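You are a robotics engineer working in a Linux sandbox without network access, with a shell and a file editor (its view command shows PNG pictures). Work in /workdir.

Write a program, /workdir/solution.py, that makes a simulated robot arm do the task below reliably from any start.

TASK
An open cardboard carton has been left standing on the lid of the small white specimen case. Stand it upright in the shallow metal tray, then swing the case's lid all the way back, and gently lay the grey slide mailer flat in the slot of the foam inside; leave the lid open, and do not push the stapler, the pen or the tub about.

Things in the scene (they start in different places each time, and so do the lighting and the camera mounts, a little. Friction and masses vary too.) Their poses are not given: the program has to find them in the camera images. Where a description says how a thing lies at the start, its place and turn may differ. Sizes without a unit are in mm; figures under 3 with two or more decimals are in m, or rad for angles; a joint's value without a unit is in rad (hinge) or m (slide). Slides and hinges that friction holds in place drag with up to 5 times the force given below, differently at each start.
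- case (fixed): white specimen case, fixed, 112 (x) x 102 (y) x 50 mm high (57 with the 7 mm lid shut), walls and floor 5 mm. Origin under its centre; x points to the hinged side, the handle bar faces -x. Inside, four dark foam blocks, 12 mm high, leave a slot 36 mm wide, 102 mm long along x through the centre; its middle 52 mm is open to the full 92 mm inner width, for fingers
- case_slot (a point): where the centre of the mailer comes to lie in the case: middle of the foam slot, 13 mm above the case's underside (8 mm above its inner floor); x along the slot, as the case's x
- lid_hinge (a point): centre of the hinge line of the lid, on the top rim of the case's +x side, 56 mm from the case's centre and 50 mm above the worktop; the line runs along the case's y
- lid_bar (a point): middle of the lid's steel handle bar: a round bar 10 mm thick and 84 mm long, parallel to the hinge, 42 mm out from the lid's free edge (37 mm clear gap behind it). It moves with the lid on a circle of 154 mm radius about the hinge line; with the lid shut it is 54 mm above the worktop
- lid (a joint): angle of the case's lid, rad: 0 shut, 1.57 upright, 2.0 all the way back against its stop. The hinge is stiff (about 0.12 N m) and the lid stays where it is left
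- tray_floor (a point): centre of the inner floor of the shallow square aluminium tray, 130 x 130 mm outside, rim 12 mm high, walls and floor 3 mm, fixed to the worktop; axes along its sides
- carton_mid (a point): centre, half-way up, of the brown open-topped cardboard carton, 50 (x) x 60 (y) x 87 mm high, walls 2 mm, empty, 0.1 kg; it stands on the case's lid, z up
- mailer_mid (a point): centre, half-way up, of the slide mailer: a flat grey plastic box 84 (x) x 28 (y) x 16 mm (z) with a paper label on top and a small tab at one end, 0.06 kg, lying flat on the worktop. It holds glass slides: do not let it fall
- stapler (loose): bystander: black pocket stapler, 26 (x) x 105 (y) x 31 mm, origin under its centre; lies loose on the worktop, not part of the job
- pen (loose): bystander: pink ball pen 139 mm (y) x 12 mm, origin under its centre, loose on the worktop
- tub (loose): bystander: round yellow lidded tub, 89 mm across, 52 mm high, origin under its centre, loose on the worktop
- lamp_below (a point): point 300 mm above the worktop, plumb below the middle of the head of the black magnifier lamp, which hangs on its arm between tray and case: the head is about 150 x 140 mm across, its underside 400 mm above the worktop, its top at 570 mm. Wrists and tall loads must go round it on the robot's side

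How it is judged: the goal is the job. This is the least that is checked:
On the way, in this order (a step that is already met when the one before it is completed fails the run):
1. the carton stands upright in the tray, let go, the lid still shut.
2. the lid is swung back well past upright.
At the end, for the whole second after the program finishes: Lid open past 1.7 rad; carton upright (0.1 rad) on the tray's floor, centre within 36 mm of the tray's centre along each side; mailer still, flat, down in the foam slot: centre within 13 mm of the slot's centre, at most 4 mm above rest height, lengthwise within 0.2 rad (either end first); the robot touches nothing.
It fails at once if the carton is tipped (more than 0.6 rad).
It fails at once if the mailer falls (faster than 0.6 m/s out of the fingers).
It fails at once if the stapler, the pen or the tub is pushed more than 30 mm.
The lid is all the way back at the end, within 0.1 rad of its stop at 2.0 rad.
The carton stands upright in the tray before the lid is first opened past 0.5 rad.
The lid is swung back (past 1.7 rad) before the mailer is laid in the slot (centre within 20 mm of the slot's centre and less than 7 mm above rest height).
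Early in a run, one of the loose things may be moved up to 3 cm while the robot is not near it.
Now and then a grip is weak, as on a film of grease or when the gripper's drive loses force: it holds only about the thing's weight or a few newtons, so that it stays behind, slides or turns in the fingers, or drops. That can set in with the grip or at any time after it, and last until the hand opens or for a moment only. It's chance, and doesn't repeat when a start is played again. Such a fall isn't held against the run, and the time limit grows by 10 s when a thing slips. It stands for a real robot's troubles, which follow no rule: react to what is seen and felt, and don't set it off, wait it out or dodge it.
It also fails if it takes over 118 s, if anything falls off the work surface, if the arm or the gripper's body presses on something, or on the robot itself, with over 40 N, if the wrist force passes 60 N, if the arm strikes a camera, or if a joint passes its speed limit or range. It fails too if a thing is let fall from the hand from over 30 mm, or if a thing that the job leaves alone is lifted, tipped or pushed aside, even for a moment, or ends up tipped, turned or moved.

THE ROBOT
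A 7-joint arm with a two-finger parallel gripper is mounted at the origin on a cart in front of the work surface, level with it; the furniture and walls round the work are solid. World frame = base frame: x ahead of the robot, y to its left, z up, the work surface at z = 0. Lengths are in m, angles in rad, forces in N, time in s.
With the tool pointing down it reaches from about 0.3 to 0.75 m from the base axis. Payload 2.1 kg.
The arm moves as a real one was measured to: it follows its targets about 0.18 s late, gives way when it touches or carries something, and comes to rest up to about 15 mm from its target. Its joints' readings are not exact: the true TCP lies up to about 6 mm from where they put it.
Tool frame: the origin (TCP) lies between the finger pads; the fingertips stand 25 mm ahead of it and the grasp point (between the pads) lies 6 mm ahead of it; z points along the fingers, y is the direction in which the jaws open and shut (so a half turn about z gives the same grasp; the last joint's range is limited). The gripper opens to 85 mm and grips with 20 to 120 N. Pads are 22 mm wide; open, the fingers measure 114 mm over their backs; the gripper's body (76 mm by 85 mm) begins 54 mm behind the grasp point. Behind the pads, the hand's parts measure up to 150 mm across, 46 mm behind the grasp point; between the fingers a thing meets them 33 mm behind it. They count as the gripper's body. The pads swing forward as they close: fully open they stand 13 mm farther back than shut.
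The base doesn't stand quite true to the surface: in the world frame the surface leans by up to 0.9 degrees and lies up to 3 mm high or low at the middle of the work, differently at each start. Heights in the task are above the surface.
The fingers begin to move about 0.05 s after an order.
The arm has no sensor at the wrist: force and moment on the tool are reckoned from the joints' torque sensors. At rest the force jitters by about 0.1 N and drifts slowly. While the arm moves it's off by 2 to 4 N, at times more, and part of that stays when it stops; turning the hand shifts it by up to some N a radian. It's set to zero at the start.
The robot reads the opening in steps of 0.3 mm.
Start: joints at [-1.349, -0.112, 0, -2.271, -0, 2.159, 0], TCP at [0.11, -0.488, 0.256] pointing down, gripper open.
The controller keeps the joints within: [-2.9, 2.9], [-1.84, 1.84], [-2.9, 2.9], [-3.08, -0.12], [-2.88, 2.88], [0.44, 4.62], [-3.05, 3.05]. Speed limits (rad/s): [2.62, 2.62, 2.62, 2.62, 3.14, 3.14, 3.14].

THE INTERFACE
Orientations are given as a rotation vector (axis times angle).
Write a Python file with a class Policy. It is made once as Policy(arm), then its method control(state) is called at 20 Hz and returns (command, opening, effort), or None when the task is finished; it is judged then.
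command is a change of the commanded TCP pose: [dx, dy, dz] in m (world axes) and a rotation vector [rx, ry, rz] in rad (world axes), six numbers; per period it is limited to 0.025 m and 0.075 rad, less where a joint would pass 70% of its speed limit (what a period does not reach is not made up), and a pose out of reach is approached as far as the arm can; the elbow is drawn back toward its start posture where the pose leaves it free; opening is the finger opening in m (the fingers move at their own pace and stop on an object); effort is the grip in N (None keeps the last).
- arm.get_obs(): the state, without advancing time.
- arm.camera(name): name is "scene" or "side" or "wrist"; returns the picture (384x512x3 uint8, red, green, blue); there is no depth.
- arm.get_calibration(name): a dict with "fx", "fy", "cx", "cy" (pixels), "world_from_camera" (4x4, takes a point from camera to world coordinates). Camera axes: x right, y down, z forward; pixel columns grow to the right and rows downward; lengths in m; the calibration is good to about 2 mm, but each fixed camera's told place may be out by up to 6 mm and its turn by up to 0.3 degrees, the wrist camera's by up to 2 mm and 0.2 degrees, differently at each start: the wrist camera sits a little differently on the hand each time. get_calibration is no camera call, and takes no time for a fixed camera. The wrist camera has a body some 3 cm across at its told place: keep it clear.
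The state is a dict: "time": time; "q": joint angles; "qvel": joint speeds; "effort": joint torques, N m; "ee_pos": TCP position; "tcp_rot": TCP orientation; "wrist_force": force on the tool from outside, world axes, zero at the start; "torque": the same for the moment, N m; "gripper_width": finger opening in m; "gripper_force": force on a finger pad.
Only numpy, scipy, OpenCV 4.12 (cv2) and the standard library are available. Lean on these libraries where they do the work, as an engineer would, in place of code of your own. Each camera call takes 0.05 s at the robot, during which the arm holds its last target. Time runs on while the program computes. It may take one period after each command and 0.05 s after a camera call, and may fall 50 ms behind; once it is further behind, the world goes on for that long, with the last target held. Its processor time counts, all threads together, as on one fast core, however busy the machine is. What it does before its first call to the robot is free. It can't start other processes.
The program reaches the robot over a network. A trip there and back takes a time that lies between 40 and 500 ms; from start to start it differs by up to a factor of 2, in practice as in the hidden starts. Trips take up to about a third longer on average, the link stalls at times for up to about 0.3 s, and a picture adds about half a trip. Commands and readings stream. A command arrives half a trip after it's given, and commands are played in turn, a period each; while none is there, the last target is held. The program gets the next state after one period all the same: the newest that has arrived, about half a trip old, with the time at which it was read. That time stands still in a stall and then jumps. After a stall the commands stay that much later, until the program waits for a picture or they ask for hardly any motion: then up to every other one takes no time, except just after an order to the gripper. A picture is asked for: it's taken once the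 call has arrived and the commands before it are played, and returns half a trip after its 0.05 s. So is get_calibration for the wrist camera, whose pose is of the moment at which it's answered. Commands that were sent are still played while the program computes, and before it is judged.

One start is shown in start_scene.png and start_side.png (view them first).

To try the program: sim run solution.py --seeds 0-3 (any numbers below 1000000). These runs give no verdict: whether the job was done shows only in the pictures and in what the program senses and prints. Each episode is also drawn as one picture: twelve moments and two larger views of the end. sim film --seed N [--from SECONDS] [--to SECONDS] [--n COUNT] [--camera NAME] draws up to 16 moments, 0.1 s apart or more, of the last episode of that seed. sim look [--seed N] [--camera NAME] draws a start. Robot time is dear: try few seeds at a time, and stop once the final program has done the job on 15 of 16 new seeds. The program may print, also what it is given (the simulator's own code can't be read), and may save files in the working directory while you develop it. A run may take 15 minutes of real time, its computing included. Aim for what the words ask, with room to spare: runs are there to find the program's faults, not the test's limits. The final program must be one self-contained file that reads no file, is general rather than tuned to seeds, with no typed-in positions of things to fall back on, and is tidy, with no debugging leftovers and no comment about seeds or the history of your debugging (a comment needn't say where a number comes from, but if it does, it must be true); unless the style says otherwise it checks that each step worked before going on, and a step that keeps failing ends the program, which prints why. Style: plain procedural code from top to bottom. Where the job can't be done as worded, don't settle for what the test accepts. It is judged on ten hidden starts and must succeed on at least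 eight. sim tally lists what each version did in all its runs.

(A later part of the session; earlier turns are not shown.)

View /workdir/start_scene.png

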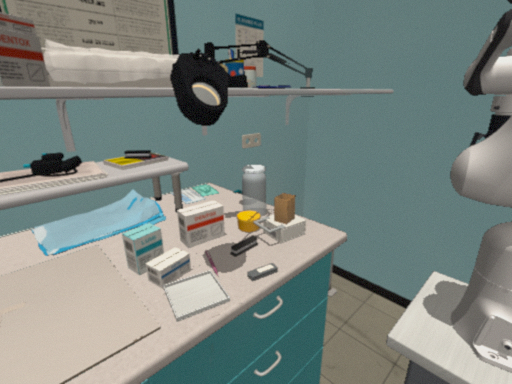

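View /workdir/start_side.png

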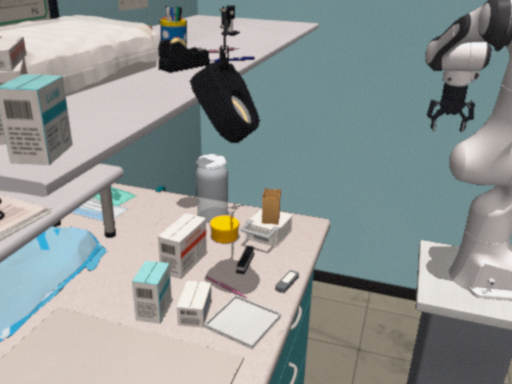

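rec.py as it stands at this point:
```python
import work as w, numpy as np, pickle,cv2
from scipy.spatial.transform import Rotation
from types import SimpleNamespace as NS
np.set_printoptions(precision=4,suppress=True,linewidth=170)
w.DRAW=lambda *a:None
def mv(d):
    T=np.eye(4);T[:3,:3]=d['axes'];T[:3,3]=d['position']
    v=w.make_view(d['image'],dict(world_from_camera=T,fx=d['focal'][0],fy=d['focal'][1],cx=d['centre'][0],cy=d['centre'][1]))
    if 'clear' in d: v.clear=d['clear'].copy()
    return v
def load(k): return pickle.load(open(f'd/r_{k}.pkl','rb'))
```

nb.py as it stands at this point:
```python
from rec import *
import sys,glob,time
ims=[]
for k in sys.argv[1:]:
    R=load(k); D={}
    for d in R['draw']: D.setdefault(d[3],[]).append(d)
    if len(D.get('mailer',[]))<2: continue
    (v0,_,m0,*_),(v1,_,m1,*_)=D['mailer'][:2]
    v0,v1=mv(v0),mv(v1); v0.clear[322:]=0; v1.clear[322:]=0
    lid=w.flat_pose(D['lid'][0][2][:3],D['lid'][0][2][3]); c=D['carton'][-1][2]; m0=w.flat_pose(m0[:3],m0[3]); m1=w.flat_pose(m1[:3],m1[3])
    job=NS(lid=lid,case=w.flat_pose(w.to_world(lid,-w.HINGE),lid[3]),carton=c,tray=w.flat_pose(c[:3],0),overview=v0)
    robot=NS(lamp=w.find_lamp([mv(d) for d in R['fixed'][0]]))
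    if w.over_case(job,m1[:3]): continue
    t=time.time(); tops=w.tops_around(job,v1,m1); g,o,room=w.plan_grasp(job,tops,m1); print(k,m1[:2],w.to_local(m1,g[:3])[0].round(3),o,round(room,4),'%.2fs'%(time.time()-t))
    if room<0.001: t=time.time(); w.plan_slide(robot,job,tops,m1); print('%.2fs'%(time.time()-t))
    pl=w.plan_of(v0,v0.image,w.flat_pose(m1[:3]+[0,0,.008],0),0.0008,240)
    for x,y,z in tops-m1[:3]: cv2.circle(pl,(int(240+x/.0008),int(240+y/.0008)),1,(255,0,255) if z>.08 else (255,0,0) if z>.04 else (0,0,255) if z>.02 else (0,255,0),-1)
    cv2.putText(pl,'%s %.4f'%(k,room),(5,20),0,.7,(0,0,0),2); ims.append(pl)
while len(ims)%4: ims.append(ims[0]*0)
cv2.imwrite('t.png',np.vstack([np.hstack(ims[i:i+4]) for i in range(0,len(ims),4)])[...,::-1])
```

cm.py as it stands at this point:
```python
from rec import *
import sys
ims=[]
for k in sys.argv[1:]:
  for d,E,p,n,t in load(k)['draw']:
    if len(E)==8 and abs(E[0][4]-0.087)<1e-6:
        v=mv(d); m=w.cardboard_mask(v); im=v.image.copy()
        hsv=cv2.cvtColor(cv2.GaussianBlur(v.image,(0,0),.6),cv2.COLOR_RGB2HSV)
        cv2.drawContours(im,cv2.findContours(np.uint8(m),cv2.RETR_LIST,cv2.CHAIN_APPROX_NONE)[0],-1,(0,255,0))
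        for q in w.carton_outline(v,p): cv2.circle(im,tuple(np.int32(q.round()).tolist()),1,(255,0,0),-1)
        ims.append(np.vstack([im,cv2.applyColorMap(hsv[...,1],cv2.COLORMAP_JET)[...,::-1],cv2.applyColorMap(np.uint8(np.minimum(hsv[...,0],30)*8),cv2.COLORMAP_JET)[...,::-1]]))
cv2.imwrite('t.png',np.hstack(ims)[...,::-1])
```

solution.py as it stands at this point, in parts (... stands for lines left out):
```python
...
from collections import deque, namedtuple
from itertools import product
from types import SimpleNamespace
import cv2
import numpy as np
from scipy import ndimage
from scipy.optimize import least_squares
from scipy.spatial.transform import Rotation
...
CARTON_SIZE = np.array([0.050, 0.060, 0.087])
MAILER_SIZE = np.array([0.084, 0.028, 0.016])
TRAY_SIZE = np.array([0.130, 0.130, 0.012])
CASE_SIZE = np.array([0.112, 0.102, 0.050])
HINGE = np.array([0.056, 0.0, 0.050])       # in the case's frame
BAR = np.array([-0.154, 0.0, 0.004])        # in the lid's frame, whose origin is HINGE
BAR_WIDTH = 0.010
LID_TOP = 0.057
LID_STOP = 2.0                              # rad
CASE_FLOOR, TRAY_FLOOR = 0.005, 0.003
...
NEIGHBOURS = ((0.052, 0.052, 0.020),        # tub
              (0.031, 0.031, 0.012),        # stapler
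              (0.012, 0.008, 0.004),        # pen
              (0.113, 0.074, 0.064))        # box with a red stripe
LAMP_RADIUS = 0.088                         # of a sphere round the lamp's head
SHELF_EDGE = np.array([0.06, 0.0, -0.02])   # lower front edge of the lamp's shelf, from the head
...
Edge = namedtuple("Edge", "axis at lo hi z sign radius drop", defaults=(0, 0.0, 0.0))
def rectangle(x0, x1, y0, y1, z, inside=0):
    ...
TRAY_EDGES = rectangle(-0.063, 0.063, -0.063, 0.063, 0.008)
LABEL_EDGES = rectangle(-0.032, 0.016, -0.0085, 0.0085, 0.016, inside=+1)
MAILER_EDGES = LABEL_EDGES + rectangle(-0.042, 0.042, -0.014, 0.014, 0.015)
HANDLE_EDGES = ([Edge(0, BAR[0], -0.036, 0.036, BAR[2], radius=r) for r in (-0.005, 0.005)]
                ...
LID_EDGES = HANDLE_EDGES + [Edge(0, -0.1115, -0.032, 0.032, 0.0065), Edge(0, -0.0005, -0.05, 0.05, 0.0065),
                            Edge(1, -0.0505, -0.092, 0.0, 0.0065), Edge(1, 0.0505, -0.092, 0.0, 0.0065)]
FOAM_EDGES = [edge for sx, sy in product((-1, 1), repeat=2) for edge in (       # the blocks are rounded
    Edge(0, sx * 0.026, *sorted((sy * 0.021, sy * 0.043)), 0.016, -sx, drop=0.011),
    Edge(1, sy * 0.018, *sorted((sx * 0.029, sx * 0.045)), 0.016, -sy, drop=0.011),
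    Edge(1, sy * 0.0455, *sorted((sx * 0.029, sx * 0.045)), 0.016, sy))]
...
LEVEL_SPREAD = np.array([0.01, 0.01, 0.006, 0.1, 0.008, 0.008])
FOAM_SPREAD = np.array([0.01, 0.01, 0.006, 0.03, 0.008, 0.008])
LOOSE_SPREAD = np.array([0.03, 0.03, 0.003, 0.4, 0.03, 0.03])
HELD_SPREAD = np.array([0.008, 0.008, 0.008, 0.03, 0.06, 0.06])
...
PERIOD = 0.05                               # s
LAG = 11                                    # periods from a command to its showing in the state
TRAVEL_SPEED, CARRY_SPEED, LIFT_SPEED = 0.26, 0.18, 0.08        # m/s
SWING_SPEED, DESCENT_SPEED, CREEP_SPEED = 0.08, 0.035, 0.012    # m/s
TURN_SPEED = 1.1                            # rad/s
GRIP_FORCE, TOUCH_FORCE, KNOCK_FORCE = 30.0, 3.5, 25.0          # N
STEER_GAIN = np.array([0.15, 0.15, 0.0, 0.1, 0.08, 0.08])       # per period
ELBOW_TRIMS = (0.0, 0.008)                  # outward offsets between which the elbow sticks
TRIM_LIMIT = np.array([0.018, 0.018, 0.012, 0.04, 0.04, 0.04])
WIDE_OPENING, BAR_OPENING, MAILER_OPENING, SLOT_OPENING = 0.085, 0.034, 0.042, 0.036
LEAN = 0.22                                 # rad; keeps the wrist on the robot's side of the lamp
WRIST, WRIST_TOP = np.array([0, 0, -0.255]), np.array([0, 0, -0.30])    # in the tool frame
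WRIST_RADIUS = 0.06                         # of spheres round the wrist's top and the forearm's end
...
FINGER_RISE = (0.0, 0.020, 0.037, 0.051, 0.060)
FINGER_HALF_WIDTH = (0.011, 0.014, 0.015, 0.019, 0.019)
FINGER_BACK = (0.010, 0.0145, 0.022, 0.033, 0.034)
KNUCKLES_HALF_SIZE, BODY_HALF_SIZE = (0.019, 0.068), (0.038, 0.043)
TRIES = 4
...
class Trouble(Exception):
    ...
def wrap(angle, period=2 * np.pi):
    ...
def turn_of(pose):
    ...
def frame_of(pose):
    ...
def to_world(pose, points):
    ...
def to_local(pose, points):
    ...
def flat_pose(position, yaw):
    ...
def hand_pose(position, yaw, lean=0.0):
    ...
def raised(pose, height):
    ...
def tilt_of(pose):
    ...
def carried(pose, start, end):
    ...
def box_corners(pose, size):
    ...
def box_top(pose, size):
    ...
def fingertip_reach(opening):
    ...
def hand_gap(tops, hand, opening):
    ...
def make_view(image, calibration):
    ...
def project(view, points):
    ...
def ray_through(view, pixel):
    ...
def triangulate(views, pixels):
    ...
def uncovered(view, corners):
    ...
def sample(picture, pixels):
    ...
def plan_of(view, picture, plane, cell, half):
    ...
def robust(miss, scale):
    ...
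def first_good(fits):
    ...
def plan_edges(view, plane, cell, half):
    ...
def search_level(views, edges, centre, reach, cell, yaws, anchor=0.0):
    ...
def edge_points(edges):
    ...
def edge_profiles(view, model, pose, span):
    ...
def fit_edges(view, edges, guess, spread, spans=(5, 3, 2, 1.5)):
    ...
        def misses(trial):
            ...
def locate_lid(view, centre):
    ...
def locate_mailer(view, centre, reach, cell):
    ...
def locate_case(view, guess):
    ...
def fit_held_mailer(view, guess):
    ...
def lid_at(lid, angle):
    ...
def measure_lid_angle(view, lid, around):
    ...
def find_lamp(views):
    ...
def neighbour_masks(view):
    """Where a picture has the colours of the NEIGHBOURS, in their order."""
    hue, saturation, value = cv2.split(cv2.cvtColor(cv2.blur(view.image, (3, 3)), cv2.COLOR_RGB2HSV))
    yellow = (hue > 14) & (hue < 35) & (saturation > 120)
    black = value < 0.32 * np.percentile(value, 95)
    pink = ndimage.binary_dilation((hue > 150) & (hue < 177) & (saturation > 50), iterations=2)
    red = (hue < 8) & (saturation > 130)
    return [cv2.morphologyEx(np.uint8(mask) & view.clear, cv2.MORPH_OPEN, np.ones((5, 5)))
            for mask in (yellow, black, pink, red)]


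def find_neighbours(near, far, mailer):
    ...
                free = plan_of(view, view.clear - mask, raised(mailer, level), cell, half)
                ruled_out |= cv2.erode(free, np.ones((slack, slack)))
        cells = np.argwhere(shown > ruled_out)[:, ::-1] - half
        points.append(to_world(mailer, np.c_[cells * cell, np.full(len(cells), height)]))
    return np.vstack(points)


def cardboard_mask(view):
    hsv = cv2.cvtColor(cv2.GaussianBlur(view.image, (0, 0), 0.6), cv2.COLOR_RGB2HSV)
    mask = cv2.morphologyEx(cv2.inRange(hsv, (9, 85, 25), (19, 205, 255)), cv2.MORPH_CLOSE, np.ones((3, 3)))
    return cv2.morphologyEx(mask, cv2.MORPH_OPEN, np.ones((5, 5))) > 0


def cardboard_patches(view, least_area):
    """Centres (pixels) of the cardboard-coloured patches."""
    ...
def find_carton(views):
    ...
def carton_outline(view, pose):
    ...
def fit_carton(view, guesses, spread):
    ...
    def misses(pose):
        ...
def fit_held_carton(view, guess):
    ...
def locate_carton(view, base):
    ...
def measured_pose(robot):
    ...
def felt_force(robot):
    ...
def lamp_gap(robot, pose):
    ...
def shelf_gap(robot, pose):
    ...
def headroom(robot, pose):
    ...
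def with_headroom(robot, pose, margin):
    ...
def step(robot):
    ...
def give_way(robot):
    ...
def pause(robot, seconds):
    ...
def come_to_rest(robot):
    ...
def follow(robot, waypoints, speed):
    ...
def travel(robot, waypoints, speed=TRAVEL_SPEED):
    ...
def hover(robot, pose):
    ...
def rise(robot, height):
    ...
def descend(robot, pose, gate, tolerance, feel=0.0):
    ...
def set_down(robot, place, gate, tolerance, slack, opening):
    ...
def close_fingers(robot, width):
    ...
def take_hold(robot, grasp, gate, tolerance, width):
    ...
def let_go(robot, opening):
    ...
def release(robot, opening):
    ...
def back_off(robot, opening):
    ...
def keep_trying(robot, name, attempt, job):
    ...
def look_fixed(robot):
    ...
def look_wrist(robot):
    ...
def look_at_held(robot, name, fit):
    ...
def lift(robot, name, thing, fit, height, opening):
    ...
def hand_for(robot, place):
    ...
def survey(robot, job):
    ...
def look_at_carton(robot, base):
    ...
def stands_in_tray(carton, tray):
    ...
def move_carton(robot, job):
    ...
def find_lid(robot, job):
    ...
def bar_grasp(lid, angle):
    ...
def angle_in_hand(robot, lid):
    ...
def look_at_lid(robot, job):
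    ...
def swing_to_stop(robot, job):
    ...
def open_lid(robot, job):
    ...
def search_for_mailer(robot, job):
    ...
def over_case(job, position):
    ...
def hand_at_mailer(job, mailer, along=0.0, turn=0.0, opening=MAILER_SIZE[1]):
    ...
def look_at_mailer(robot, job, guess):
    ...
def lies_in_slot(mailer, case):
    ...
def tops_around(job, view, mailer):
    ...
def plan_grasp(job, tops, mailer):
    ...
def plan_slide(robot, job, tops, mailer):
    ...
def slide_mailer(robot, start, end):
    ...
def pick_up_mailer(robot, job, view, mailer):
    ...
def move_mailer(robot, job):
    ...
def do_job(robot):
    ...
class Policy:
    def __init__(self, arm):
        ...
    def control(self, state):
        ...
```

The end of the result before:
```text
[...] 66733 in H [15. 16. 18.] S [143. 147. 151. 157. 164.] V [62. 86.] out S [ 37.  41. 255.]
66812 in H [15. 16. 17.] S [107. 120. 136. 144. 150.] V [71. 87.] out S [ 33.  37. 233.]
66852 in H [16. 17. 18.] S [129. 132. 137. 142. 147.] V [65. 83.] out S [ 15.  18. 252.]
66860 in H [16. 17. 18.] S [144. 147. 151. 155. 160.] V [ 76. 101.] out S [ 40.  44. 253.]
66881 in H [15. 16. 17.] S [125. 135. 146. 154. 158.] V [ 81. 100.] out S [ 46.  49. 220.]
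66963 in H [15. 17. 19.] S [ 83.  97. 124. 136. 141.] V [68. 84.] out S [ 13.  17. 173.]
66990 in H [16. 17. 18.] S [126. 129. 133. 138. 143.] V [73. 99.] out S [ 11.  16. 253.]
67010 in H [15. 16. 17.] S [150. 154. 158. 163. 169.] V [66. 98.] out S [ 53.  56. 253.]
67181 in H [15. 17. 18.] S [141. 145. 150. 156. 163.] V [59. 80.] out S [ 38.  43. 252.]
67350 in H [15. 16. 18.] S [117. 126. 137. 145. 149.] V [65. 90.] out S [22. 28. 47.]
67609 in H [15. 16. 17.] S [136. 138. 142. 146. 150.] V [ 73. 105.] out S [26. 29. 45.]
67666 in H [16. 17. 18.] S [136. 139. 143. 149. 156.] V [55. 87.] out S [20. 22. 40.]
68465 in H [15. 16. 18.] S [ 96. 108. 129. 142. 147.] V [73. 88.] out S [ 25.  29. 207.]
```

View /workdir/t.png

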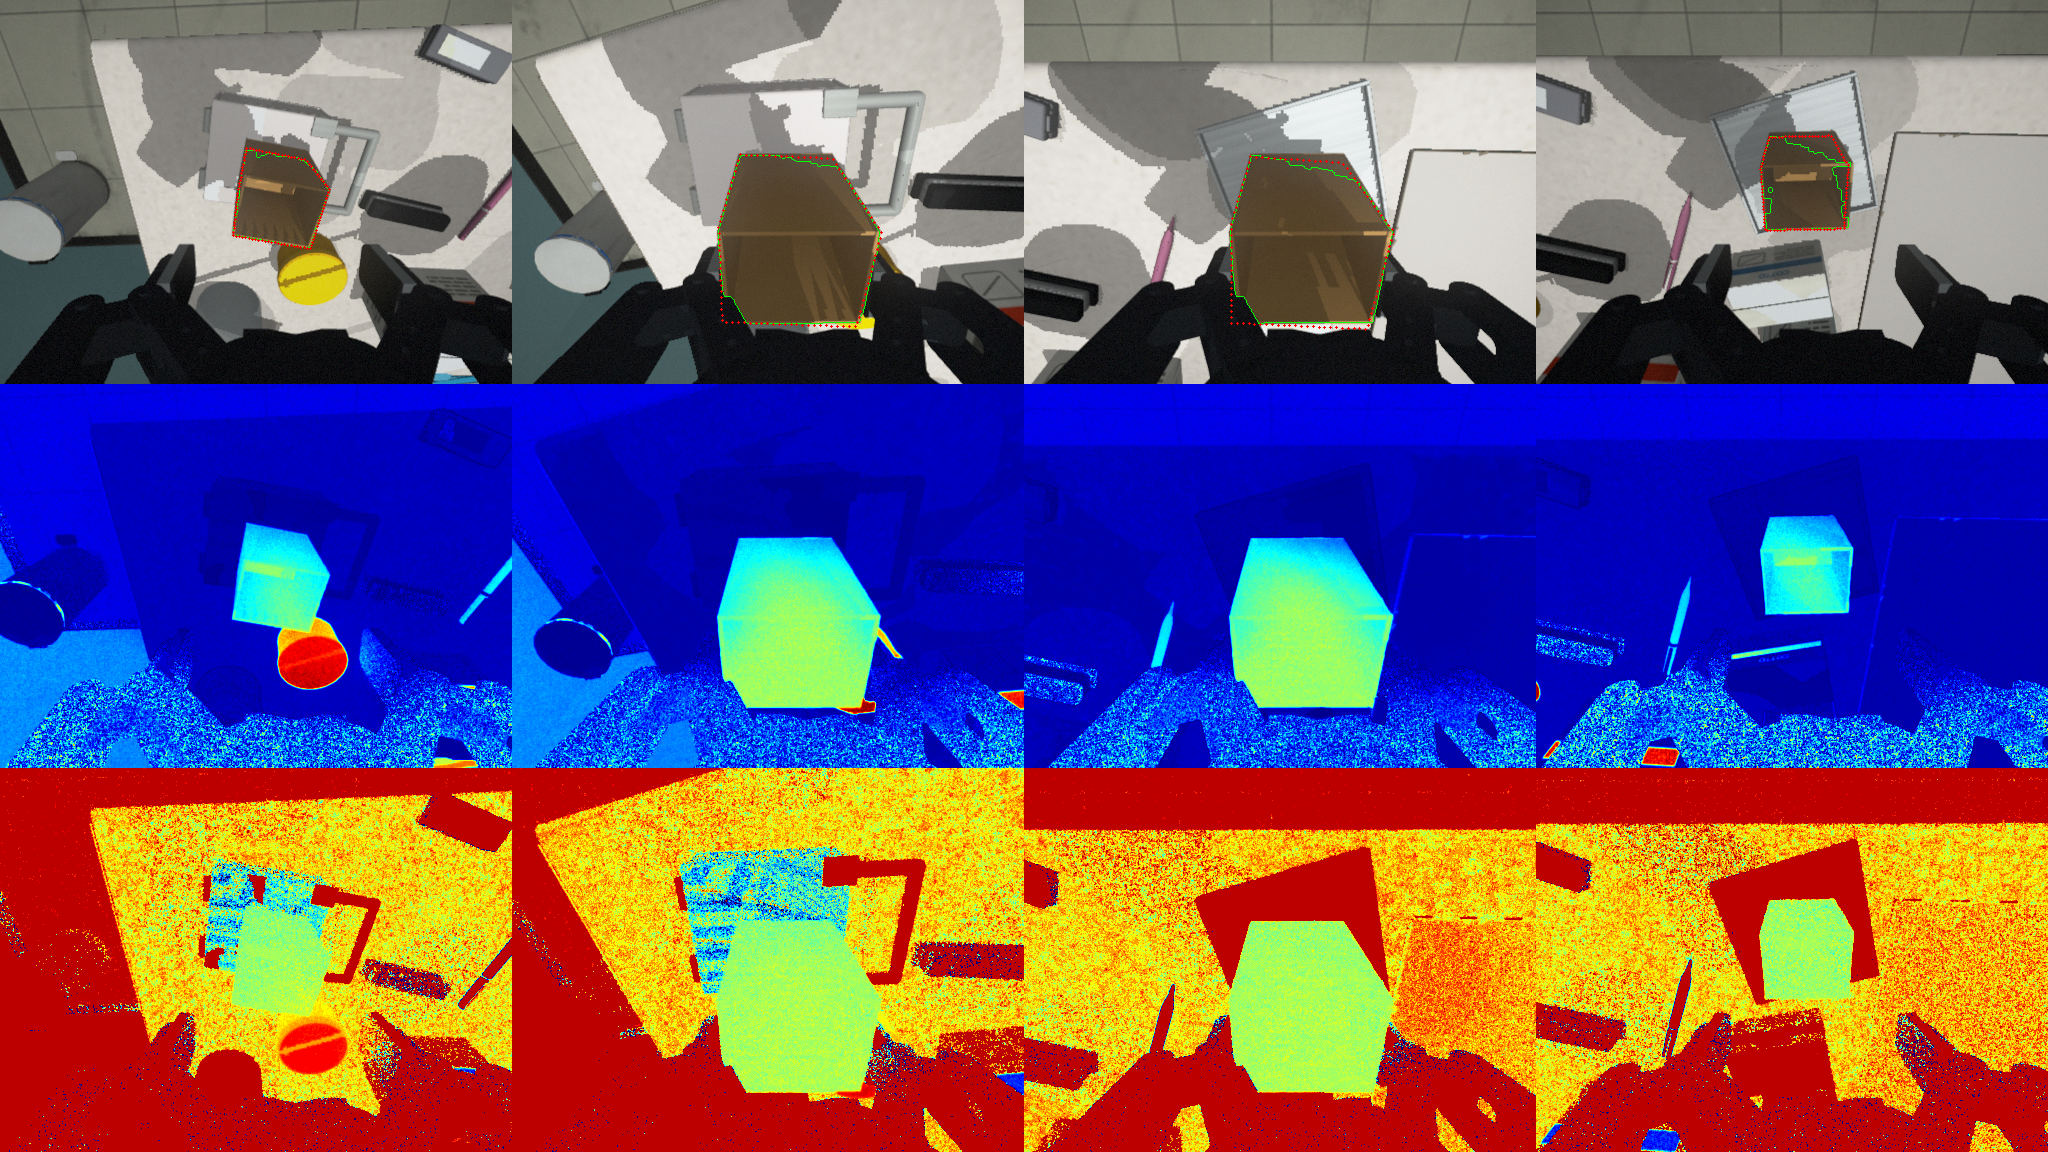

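```bash
cd /workdir && cp work.py old.py && python3 - <<'E'
s=open('work.py').read()
def rep(a,b,n=1):
    global s
    assert s.count(a)==n,(a,s.count(a))
    s=s.replace(a,b)
rep("""def cardboard_mask(view):
""","""def cardboard_mask(view):
    \"\"\"Brown pixels that are clearly more saturated than the bright worktop in the same light.\"\"\"
""")
rep("""    mask = cv2.morphologyEx(cv2.inRange(hsv, (9, 85, 25), (19, 205, 255)), cv2.MORPH_CLOSE, np.ones((3, 3)))
""","""    tint = np.median(hsv[view.grey >= np.percentile(view.grey, 75), 1])
    mask = cv2.inRange(hsv, (9, int(36 + tint), 25), (19, 205, 255))
    mask = cv2.morphologyEx(mask, cv2.MORPH_CLOSE, np.ones((3, 3)))
""")
rep("red = (hue < 8) & (saturation > 130)","red = (hue < 8) & (saturation > 90)")
open('work.py','w').write(s)
E
cat > cc.py <<'E'
from rec import *
import glob,io,contextlib,old
old.DRAW=w.DRAW; w.CARTON_EDGES=None
for f in sorted(glob.glob('d/r_*.pkl')):
    R=pickle.load(open(f,'rb')); out=[]
    vs=[mv(d) for d in R['fixed'][0]]; out.append('fix %.1f'%(1000*np.linalg.norm(w.find_carton(vs)-old.find_carton(vs))))
    for d,E,p,n,t in R['draw']:
        if len(E)==8 and abs(E[0][4]-0.087)<1e-6:
            v=mv(d); v.clear[322:]=0
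            q,s=w.fit_carton(v,[np.r_[p[:4],0,0]],w.LOOSE_SPREAD if n=='carton' else w.HELD_SPREAD); q0,s0=old.fit_carton(v,[np.r_[p[:4],0,0]],w.LOOSE_SPREAD if n=='carton' else w.HELD_SPREAD)
            out.append('%s %.2f>%.2f d%.1f t%.3f'%(n[0],s0,s,1000*np.linalg.norm(q[:3]-q0[:3]),w.tilt_of(q)))
    print(f[4:9],' | '.join(out[:5]))
print([round(1000*np.linalg.norm(w.find_carton(vs)-old.find_carton(vs)),1) for vs in ([w.make_view(*o[c]) for c in('scene','side')] for o in (pickle.load(open(f,'rb')) for f in glob.glob('d/p0_*')))])
E
python3 cc.py; python3 nb.py 65800 67010 66617 66990 66733 64790 66812 66852 65146 66155;  python3 cm.py 66963
```

View /workdir/t.png

```text
64493 fix 0.2 | c 1.00>1.00 d1.3 t0.015 | h 1.00>1.00 d0.4 t0.024 | h 1.00>1.00 d0.5 t0.012 | c 1.00>1.00 d1.3 t0.018
64622 fix 3.7 | c 0.99>0.99 d1.7 t0.005 | h 1.00>1.00 d0.4 t0.021 | c 1.00>1.00 d1.4 t0.013
64790 fix 2.2 | c 0.99>0.99 d2.0 t0.010 | h 1.00>1.00 d0.6 t0.023 | h 1.00>1.00 d1.0 t0.008 | c 1.00>1.00 d1.2 t0.007
65121 fix 3.0 | c 1.00>0.98 d1.4 t0.018 | h 1.00>1.00 d0.7 t0.027 | h 1.00>1.00 d0.6 t0.012 | c 1.00>1.00 d1.2 t0.023
65146 fix 0.7 | c 1.00>1.00 d0.4 t0.017 | h 1.00>1.00 d0.2 t0.022 | h 1.00>1.00 d0.0 t0.011 | c 1.00>1.00 d0.3 t0.018
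65800 fix 2.8 | c 1.00>1.00 d2.9 t0.017 | h 0.90>0.95 d1.5 t0.026 | c 0.97>1.00 d2.6 t0.021 | h 0.89>1.00 d2.4 t0.030
65943 fix 0.0 | c 0.99>1.00 d1.5 t0.019 | h 1.00>1.00 d0.9 t0.037 | h 1.00>1.00 d0.9 t0.013 | c 1.00>1.00 d1.0 t0.028
66155 fix 1.1 | c 1.00>1.00 d0.6 t0.021 | h 1.00>1.00 d1.0 t0.035 | h 1.00>1.00 d0.2 t0.008 | c 1.00>1.00 d0.6 t0.024
66617 fix 1.1 | c 1.00>1.00 d2.0 t0.007 | h 1.00>1.00 d0.9 t0.011 | h 1.00>1.00 d0.5 t0.005 | c 1.00>1.00 d1.5 t0.011
66733 fix 0.1 | c 0.99>1.00 d0.5 t0.024 | h 1.00>1.00 d0.4 t0.036 | h 1.00>1.00 d0.3 t0.003 | c 1.00>1.00 d0.5 t0.015
66812 fix 2.8 | c 0.99>0.99 d1.2 t0.026 | h 1.00>1.00 d1.2 t0.033 | h 1.00>1.00 d0.2 t0.005 | c 1.00>1.00 d1.3 t0.016
66852 fix 1.4 | c 1.00>1.00 d2.0 t0.026 | h 1.00>1.00 d1.2 t0.039 | h 1.00>1.00 d1.3 t0.002 | c 1.00>1.00 d1.9 t0.022
66860 fix 0.5 | c 1.00>1.00 d0.6 t0.004 | h 1.00>1.00 d0.5 t0.011 | h 1.00>1.00 d0.1 t0.004 | c 1.00>1.00 d0.2 t0.009
66881 fix 0.8 | c 1.00>1.00 d0.2 t0.011 | h 1.00>1.00 d0.5 t0.008 | h 1.00>1.00 d0.2 t0.017 | c 1.00>1.00 d0.0 t0.008
66963 fix 0.2 | c 0.95>1.00 d11.8 t0.017 | h 0.83>1.00 d2.4 t0.036 | h 0.63>1.00 d8.2 t0.033 | c 0.65>1.00 d23.2 t0.018
66990 fix 1.3 | c 1.00>1.00 d2.6 t0.012 | h 1.00>1.00 d0.7 t0.023 | h 1.00>1.00 d0.9 t0.008 | c 1.00>1.00 d1.5 t0.020
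67010 fix 0.7 | c 0.99>0.99 d0.7 t0.005 | h 1.00>1.00 d0.6 t0.009 | h 1.00>1.00 d0.7 t0.004 | c 1.00>1.00 d0.3 t0.006
67181 fix 1.3 | c 1.00>1.00 d1.4 t0.018 | h 1.00>1.00 d0.7 t0.017 | h 1.00>1.00 d0.5 t0.012 | c 1.00>1.00 d1.1 t0.022
67350 fix 1.5 | c 1.00>1.00 d2.0 t0.011 | h 1.00>1.00 d1.2 t0.016 | h 1.00>1.00 d0.7 t0.017 | c 1.00>1.00 d1.5 t0.004
67609 fix 0.9 | c 1.00>1.00 d1.6 t0.025 | h 1.00>1.00 d1.2 t0.038 | h 1.00>1.00 d0.1 t0.014 | c 1.00>1.00 d1.3 t0.014
67666 fix 1.7 | c 1.00>1.00 d1.8 t0.007 | h 1.00>1.00 d0.6 t0.014 | h 1.00>1.00 d0.5 t0.005 | c 1.00>1.00 d1.1 t0.007
68465 fix 0.6 | c 0.89>0.93 d2.3 t0.011 | h 1.00>1.00 d1.2 t0.017 | h 1.00>1.00 d1.2 t0.004 | c 0.99>1.00 d2.4 t0.009
[np.float64(0.9), np.float64(0.7), np.float64(1.0), np.float64(0.7), np.float64(0.9), np.float64(1.1), np.float64(1.0), np.float64(0.5), np.float64(0.3), np.float64(1.6), np.float64(0.8), np.float64(2.0), np.float64(0.8), np.float64(2.5), np.float64(0.5), np.float64(0.8), np.float64(0.5), np.float64(1.0), np.float64(2.4), np.float64(1.6), np.float64(1.8), np.float64(1.2), np.float64(0.6), np.float64(0.3)]
65800 [0.6724 0.1402] -0.008 0.036 0.001 0.11s
67010 [0.6296 0.0408] 0.0 0.036 -0.0168 0.06s
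  slide (array([ 0.6234, -0.0249,  0.0302, -0.0946, -0.    ,  3.1416]), array([ 0.6312,  0.0577,  0.0302, -0.0946, -0.    ,  3.1416])) 0.009996954376681591
0.17s
66617 [0.6421 0.1547] -0.008 0.036 0.0052 0.08s
66990 [0.6087 0.1575] 0.0 0.042 0.0516 0.08s
66733 [0.5194 0.1641] 0.0 0.042 0.0296 0.06s
64790 [0.6136 0.1285] 0.0 0.042 0.0287 0.06s
66812 [0.5038 0.2028] 0.0 0.042 0.0576 0.07s
66852 [0.5143 0.1025] 0.0 0.042 0.042 0.04s
65146 [0.4897 0.2198] 0.0 0.042 0.0296 0.05s
66155 [0.5078 0.2185] 0.0 0.042 0.0479 0.06s
```

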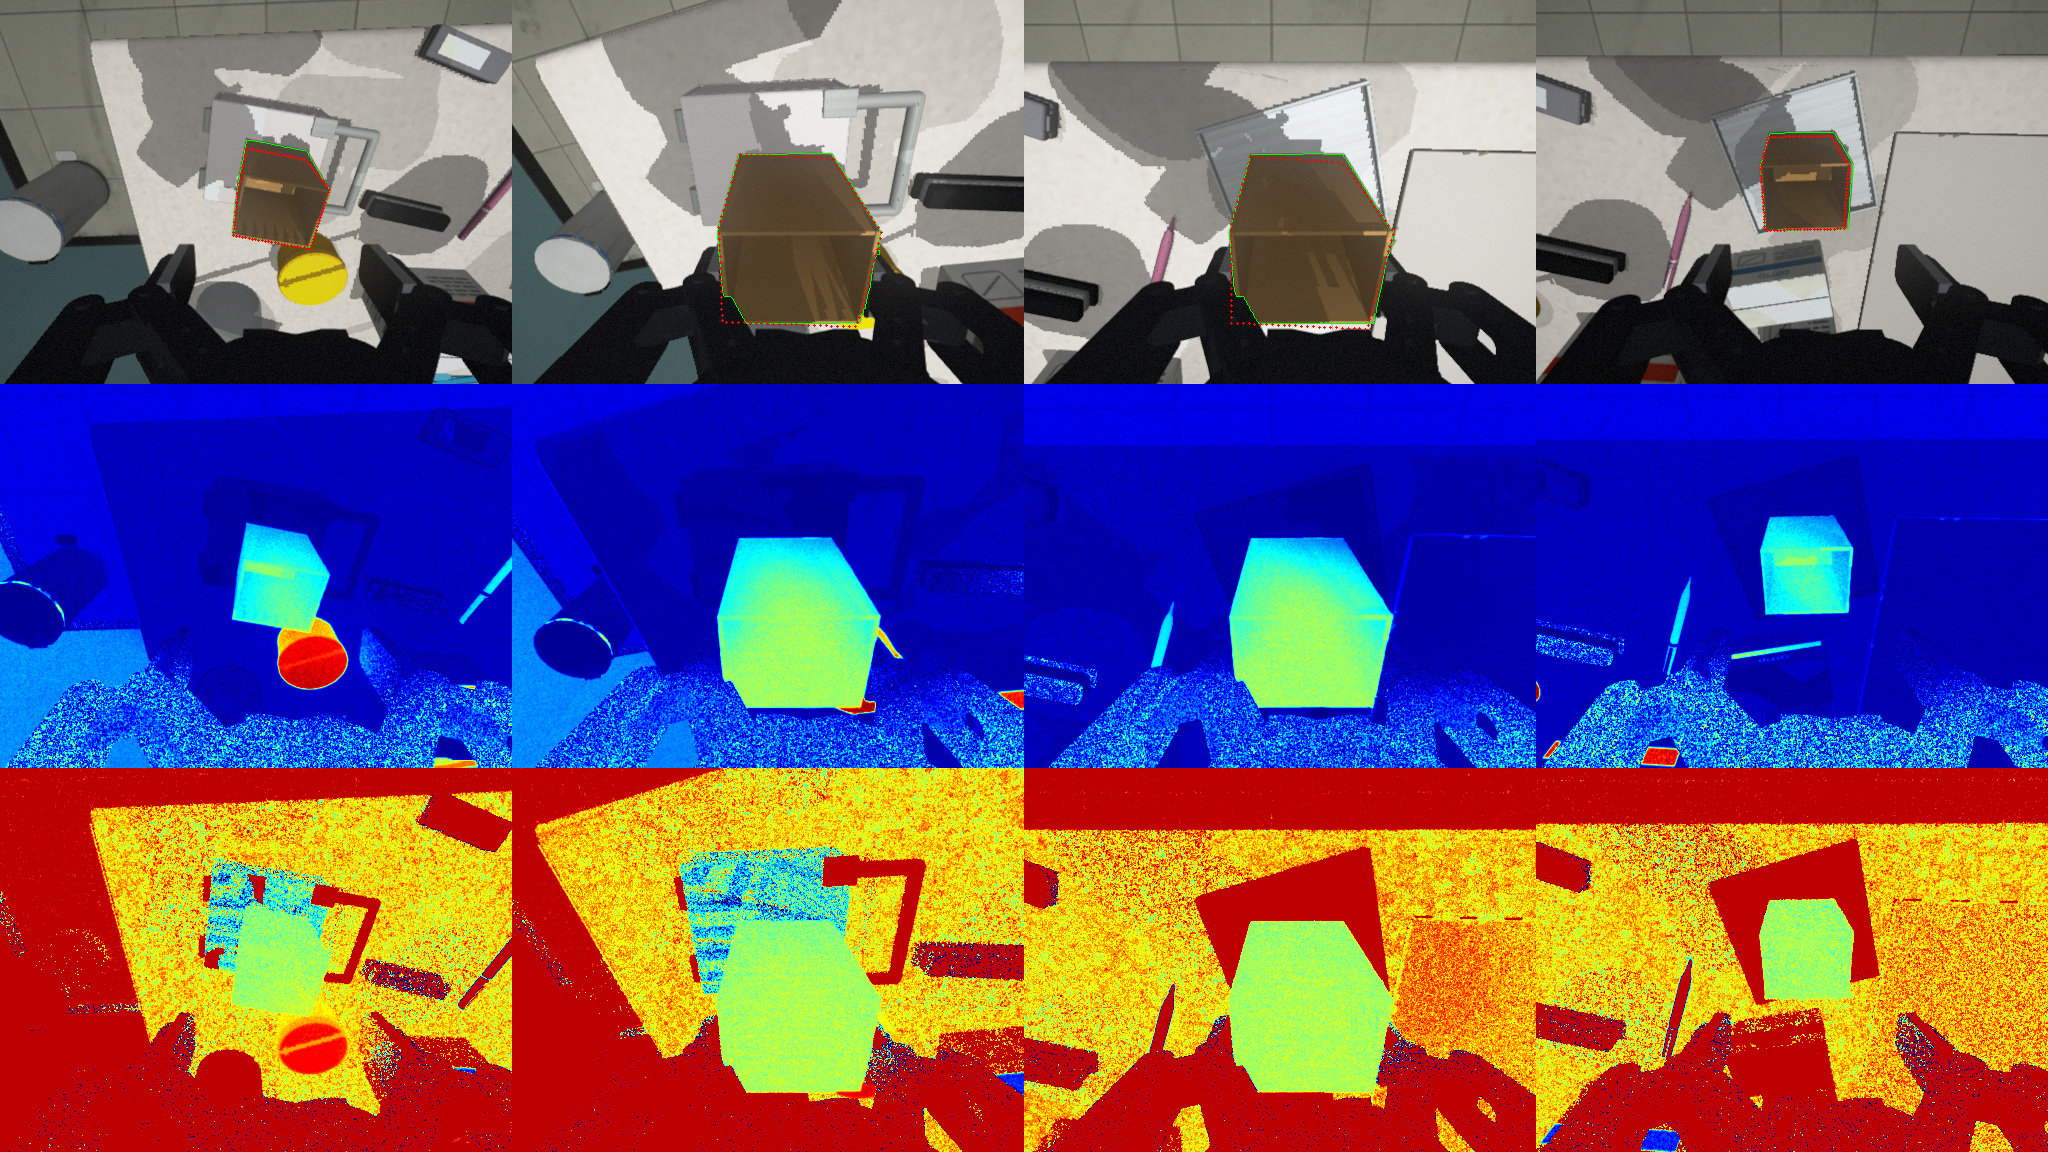

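```bash
cd /workdir && grep -v '#DBG' work.py > solution.py && awk 'length>120{print FNR": "length}' solution.py; cat > ends.py <<'E'
import sys,glob,cv2,numpy as np,os
ims=[]
for s in sys.argv[1:]:
    f=max(glob.glob(f'pics/film_*_{s}.png'),key=os.path.getmtime); im=cv2.imread(f)
    a=np.hstack([im[675+60:675+400,100:500],im[675+110:,700:1050]]); cv2.putText(a,s,(5,25),0,.9,(255,0,255),2); ims.append(a)
while len(ims)%2: ims.append(ims[0]*0)
cv2.imwrite('t.png',np.vstack([np.hstack(ims[i:i+2]) for i in range(0,len(ims),2)]))
E
sim run solution.py --seeds 104-107 | grep -v drawn; sim tally | tail -1; python3 ends.py 104 105 106 107
```

View /workdir/t.png

```text
seed 104: ran (64.24 s, 0.99 s of it while the program computed)
  peaks (forces smoothed over 0.04 s; joint_speed as a share of its limit): {'wrist_N': 11.88, 'joint_speed': 0.21}
  printed:
    Done after 63 s.
seed 105: ran (66.71 s, 0.92 s of it while the program computed)
  peaks (forces smoothed over 0.04 s; joint_speed as a share of its limit): {'wrist_N': 12.31, 'joint_speed': 0.37}
  printed:
    Done after 65 s.
seed 106: ran (65.38 s, 0.82 s of it while the program computed)
  peaks (forces smoothed over 0.04 s; joint_speed as a share of its limit): {'wrist_N': 12.08, 'joint_speed': 0.35}
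  printed:
    Done after 64 s.
seed 107: ran (70.19 s, 0.99 s of it while the program computed)
  peaks (forces smoothed over 0.04 s; joint_speed as a share of its limit): {'wrist_N': 12.64, 'joint_speed': 0.37}
  printed:
    Done after 69 s.
4 run
version 15, solution.py as it stands: 4 runs, on seeds 104-107; peak wrist force 13 N, highest fall 0 mm, largest shift of a thing to be left alone 0 mm
```

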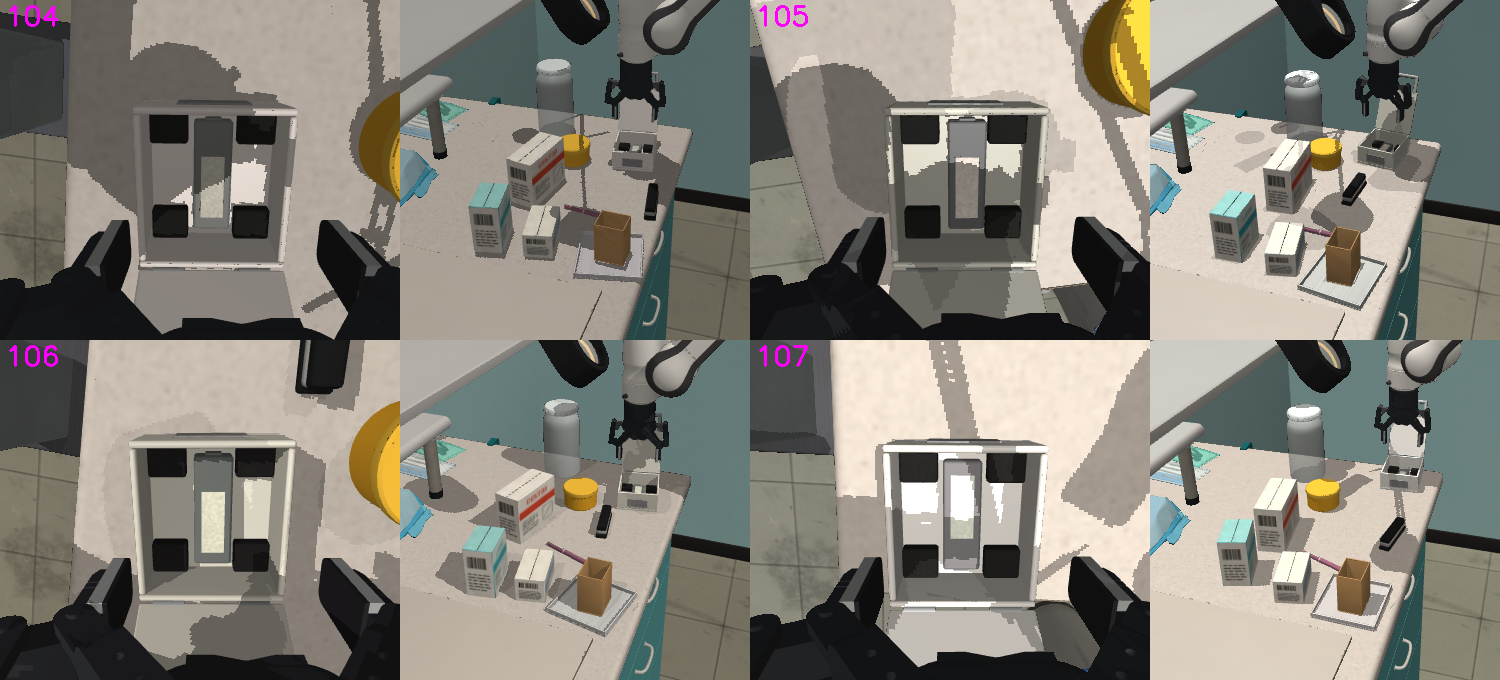

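```bash
cd /workdir && sim run solution.py --seeds 108-111 | grep -v drawn; sim tally | tail -1; python3 ends.py 108 109 110 111
```

View /workdir/t.png

```text
seed 108: ran (68.47 s, 0.9 s of it while the program computed)
  peaks (forces smoothed over 0.04 s; joint_speed as a share of its limit): {'wrist_N': 14.23, 'joint_speed': 0.37}
  printed:
    Done after 67 s.
seed 109: ran (67.48 s, 0.93 s of it while the program computed)
  peaks (forces smoothed over 0.04 s; joint_speed as a share of its limit): {'wrist_N': 11.07, 'joint_speed': 0.36}
  printed:
    Done after 66 s.
seed 110: ran (70.51 s, 0.89 s of it while the program computed)
  peaks (forces smoothed over 0.04 s; joint_speed as a share of its limit): {'wrist_N': 14.45, 'joint_speed': 0.33}
  printed:
    Done after 69 s.
seed 111: ran (66.58 s, 0.97 s of it while the program computed)
  peaks (forces smoothed over 0.04 s; joint_speed as a share of its limit): {'wrist_N': 12.59, 'joint_speed': 0.33}
  printed:
    Done after 65 s.
4 run
version 15, solution.py as it stands: 8 runs, on seeds 104-111; peak wrist force 14 N, highest fall 0 mm, largest shift of a thing to be left alone 0 mm
```

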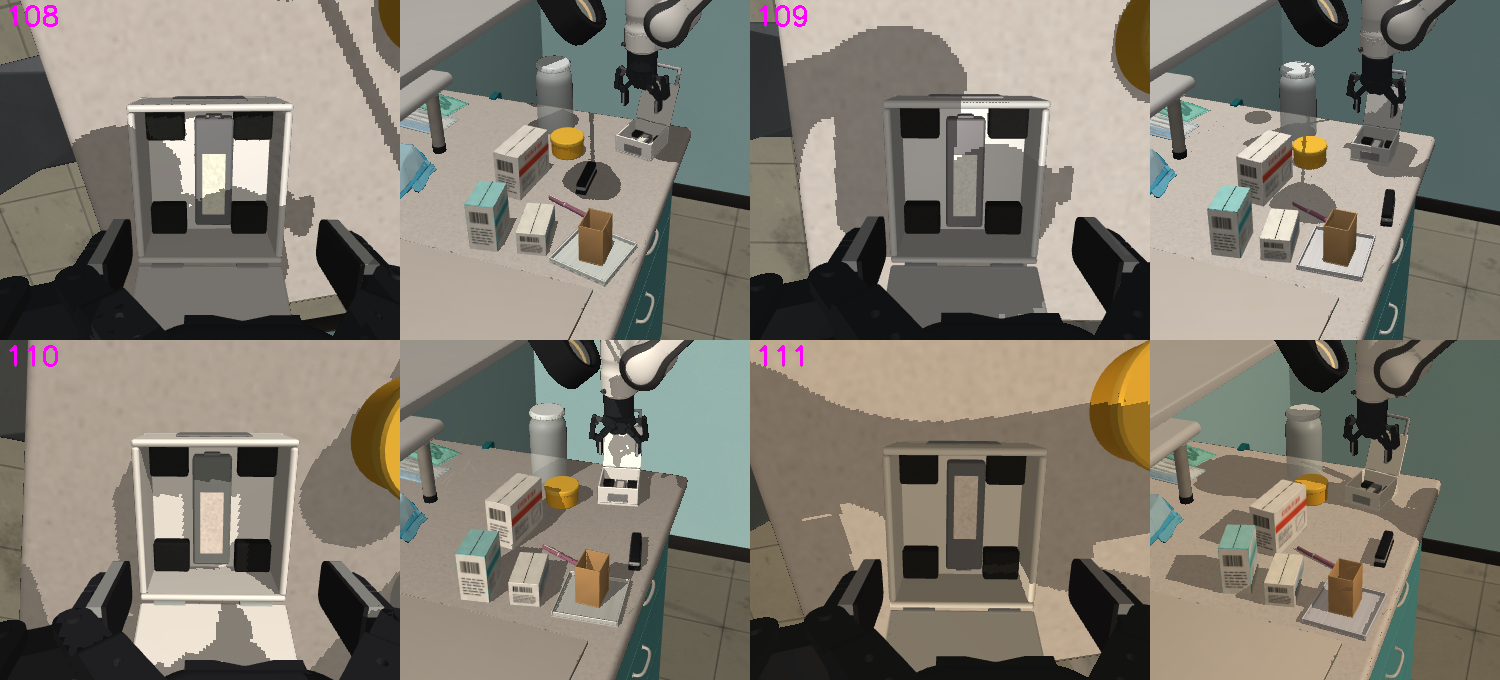

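```bash
cd /workdir && sim run solution.py --seeds 112-115 | grep -v drawn; sim tally | tail -1; python3 ends.py 112 113 114 115
```

View /workdir/t.png

```text
seed 112: ran (68.26 s, 0.99 s of it while the program computed)
  peaks (forces smoothed over 0.04 s; joint_speed as a share of its limit): {'wrist_N': 12.77, 'joint_speed': 0.37}
  printed:
    Done after 67 s.
seed 113: ran (66.12 s, 0.82 s of it while the program computed)
  peaks (forces smoothed over 0.04 s; joint_speed as a share of its limit): {'wrist_N': 11.68, 'joint_speed': 0.39}
  printed:
    Done after 65 s.
seed 114: ran (68.33 s, 0.96 s of it while the program computed)
  peaks (forces smoothed over 0.04 s; joint_speed as a share of its limit): {'wrist_N': 12.33, 'joint_speed': 0.34}
  printed:
    The grip is weak (2 N); gripping again.
    Done after 67 s.
seed 115: ran (69.43 s, 0.86 s of it while the program computed)
  peaks (forces smoothed over 0.04 s; joint_speed as a share of its limit): {'wrist_N': 13.85, 'joint_speed': 0.3}
  printed:
    Done after 68 s.
4 run
version 15, solution.py as it stands: 12 runs, on seeds 104-115; peak wrist force 14 N, highest fall 0 mm, largest shift of a thing to be left alone 0 mm
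```

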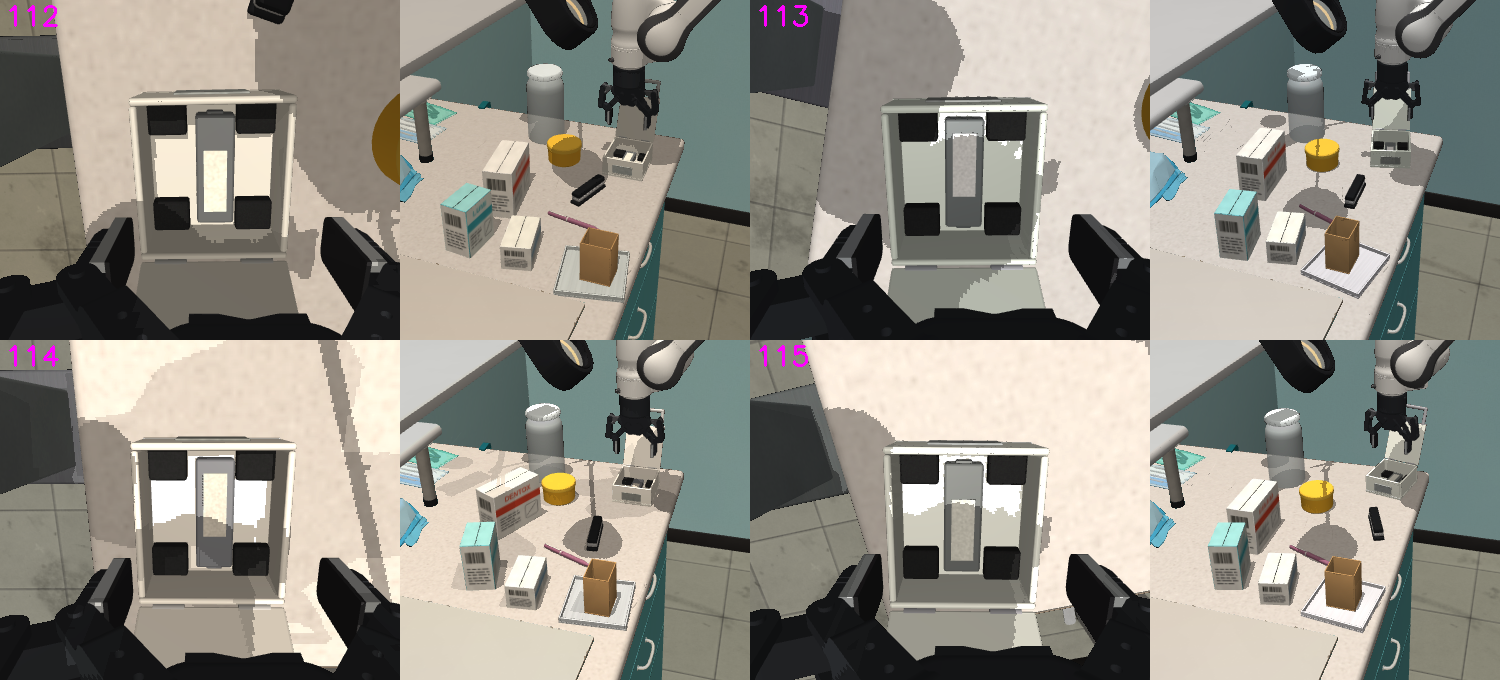

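```bash
cd /workdir && sim run solution.py --seeds 116-119 | grep -v drawn; sim tally; python3 ends.py 116 117 118 119; grep -nE 'DBG|DRAW|TOPS|seed|open\(' solution.py
```

View /workdir/t.png

```text
seed 116: ran (67.36 s, 1.18 s of it while the program computed)
  peaks (forces smoothed over 0.04 s; joint_speed as a share of its limit): {'wrist_N': 10.46, 'joint_speed': 0.38}
  printed:
    Done after 66 s.
seed 117: ran (66.73 s, 0.92 s of it while the program computed)
  peaks (forces smoothed over 0.04 s; joint_speed as a share of its limit): {'wrist_N': 11.4, 'joint_speed': 0.34}
  printed:
    Done after 65 s.
seed 118: ran (69.88 s, 1.09 s of it while the program computed)
  peaks (forces smoothed over 0.04 s; joint_speed as a share of its limit): {'wrist_N': 13.47, 'joint_speed': 0.32}
  printed:
    Done after 68 s.
seed 119: ran (68.51 s, 1.23 s of it while the program computed)
  peaks (forces smoothed over 0.04 s; joint_speed as a share of its limit): {'wrist_N': 13.3, 'joint_speed': 0.38}
  printed:
    Done after 67 s.
4 run
versions 1-3: 38 runs
version 4, dev.py: 1 runs, on seeds 0; peak wrist force 1 N, highest fall 0 mm, largest shift of a thing to be left alone 0 mm
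version 5, dev.py: 1 runs, on seeds 0; peak wrist force 11 N, highest fall 0 mm, largest shift of a thing to be left alone 0 mm
version 6, dev.py: 3 runs, on seeds 1-3; peak wrist force 22 N, highest fall 0 mm, largest shift of a thing to be left alone 0 mm
version 7, dev.py: 4 runs, on seeds 4-7; peak wrist force 15 N, highest fall 0 mm, largest shift of a thing to be left alone 5 mm
version 8, dev.py: 4 runs, on seeds 8-11; peak wrist force 14 N, highest fall 0 mm, largest shift of a thing to be left alone 5 mm
version 9, dev.py: 4 runs, on seeds 8,12-14; peak wrist force 14 N, highest fall 0 mm, largest shift of a thing to be left alone 12 mm
version 10, dev.py: 4 runs, on seeds 8,12,14-15; peak wrist force 15 N, highest fall 0 mm, largest shift of a thing to be left alone 0 mm
version 11, dev.py: 4 runs, on seeds 15-16,28-29; peak wrist force 14 N, highest fall 0 mm, largest shift of a thing to be left alone 29 mm
version 12, dev.py: 4 runs, on seeds 13,15,17-18; peak wrist force 14 N, highest fall 0 mm, largest shift of a thing to be left alone 0 mm
version 13, solution.py: 4 runs, on seeds 100-103; peak wrist force 15 N, highest fall 0 mm, largest shift of a thing to be left alone 0 mm
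version 14, dev.py: 1 runs, on seeds 103; peak wrist force 10 N, highest fall 0 mm, largest shift of a thing to be left alone 0 mm
version 15, solution.py as it stands: 16 runs, on seeds 104-119; peak wrist force 14 N, highest fall 0 mm, largest shift of a thing to be left alone 0 mm
```

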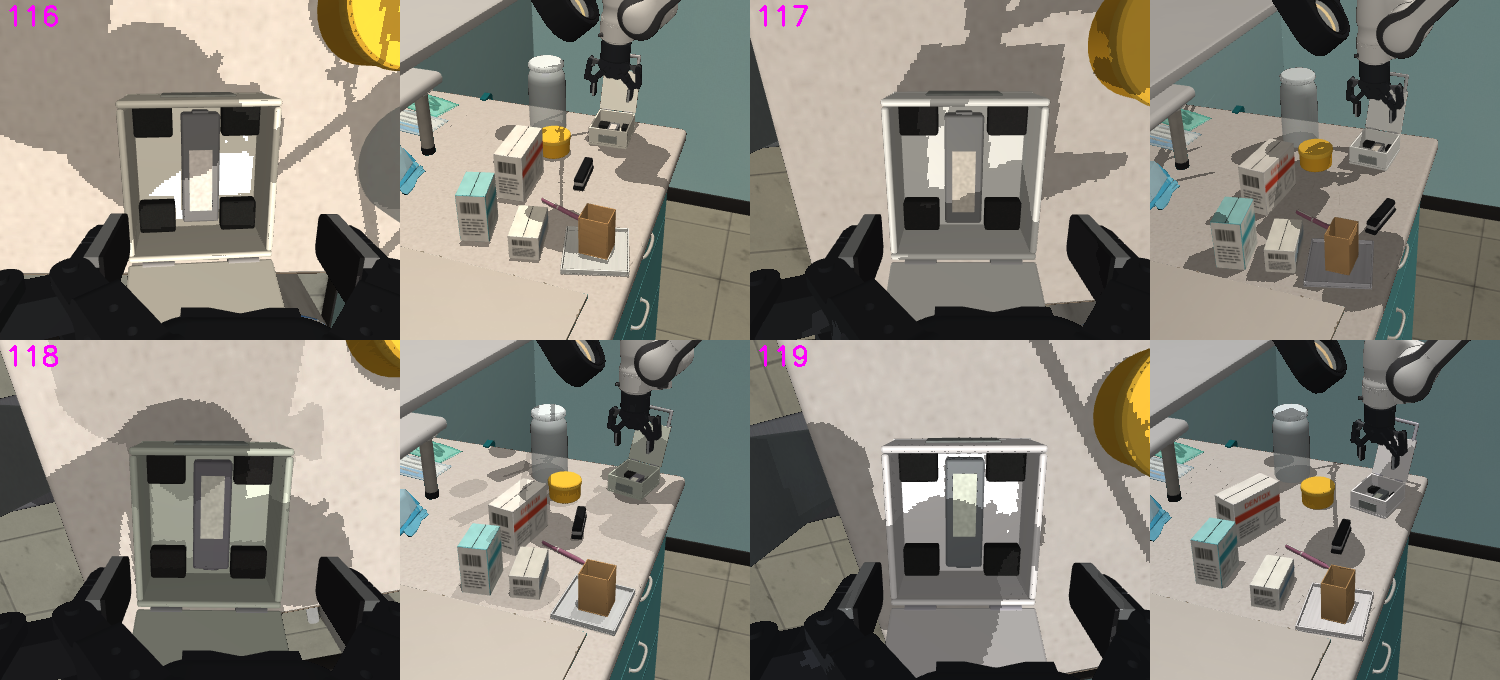

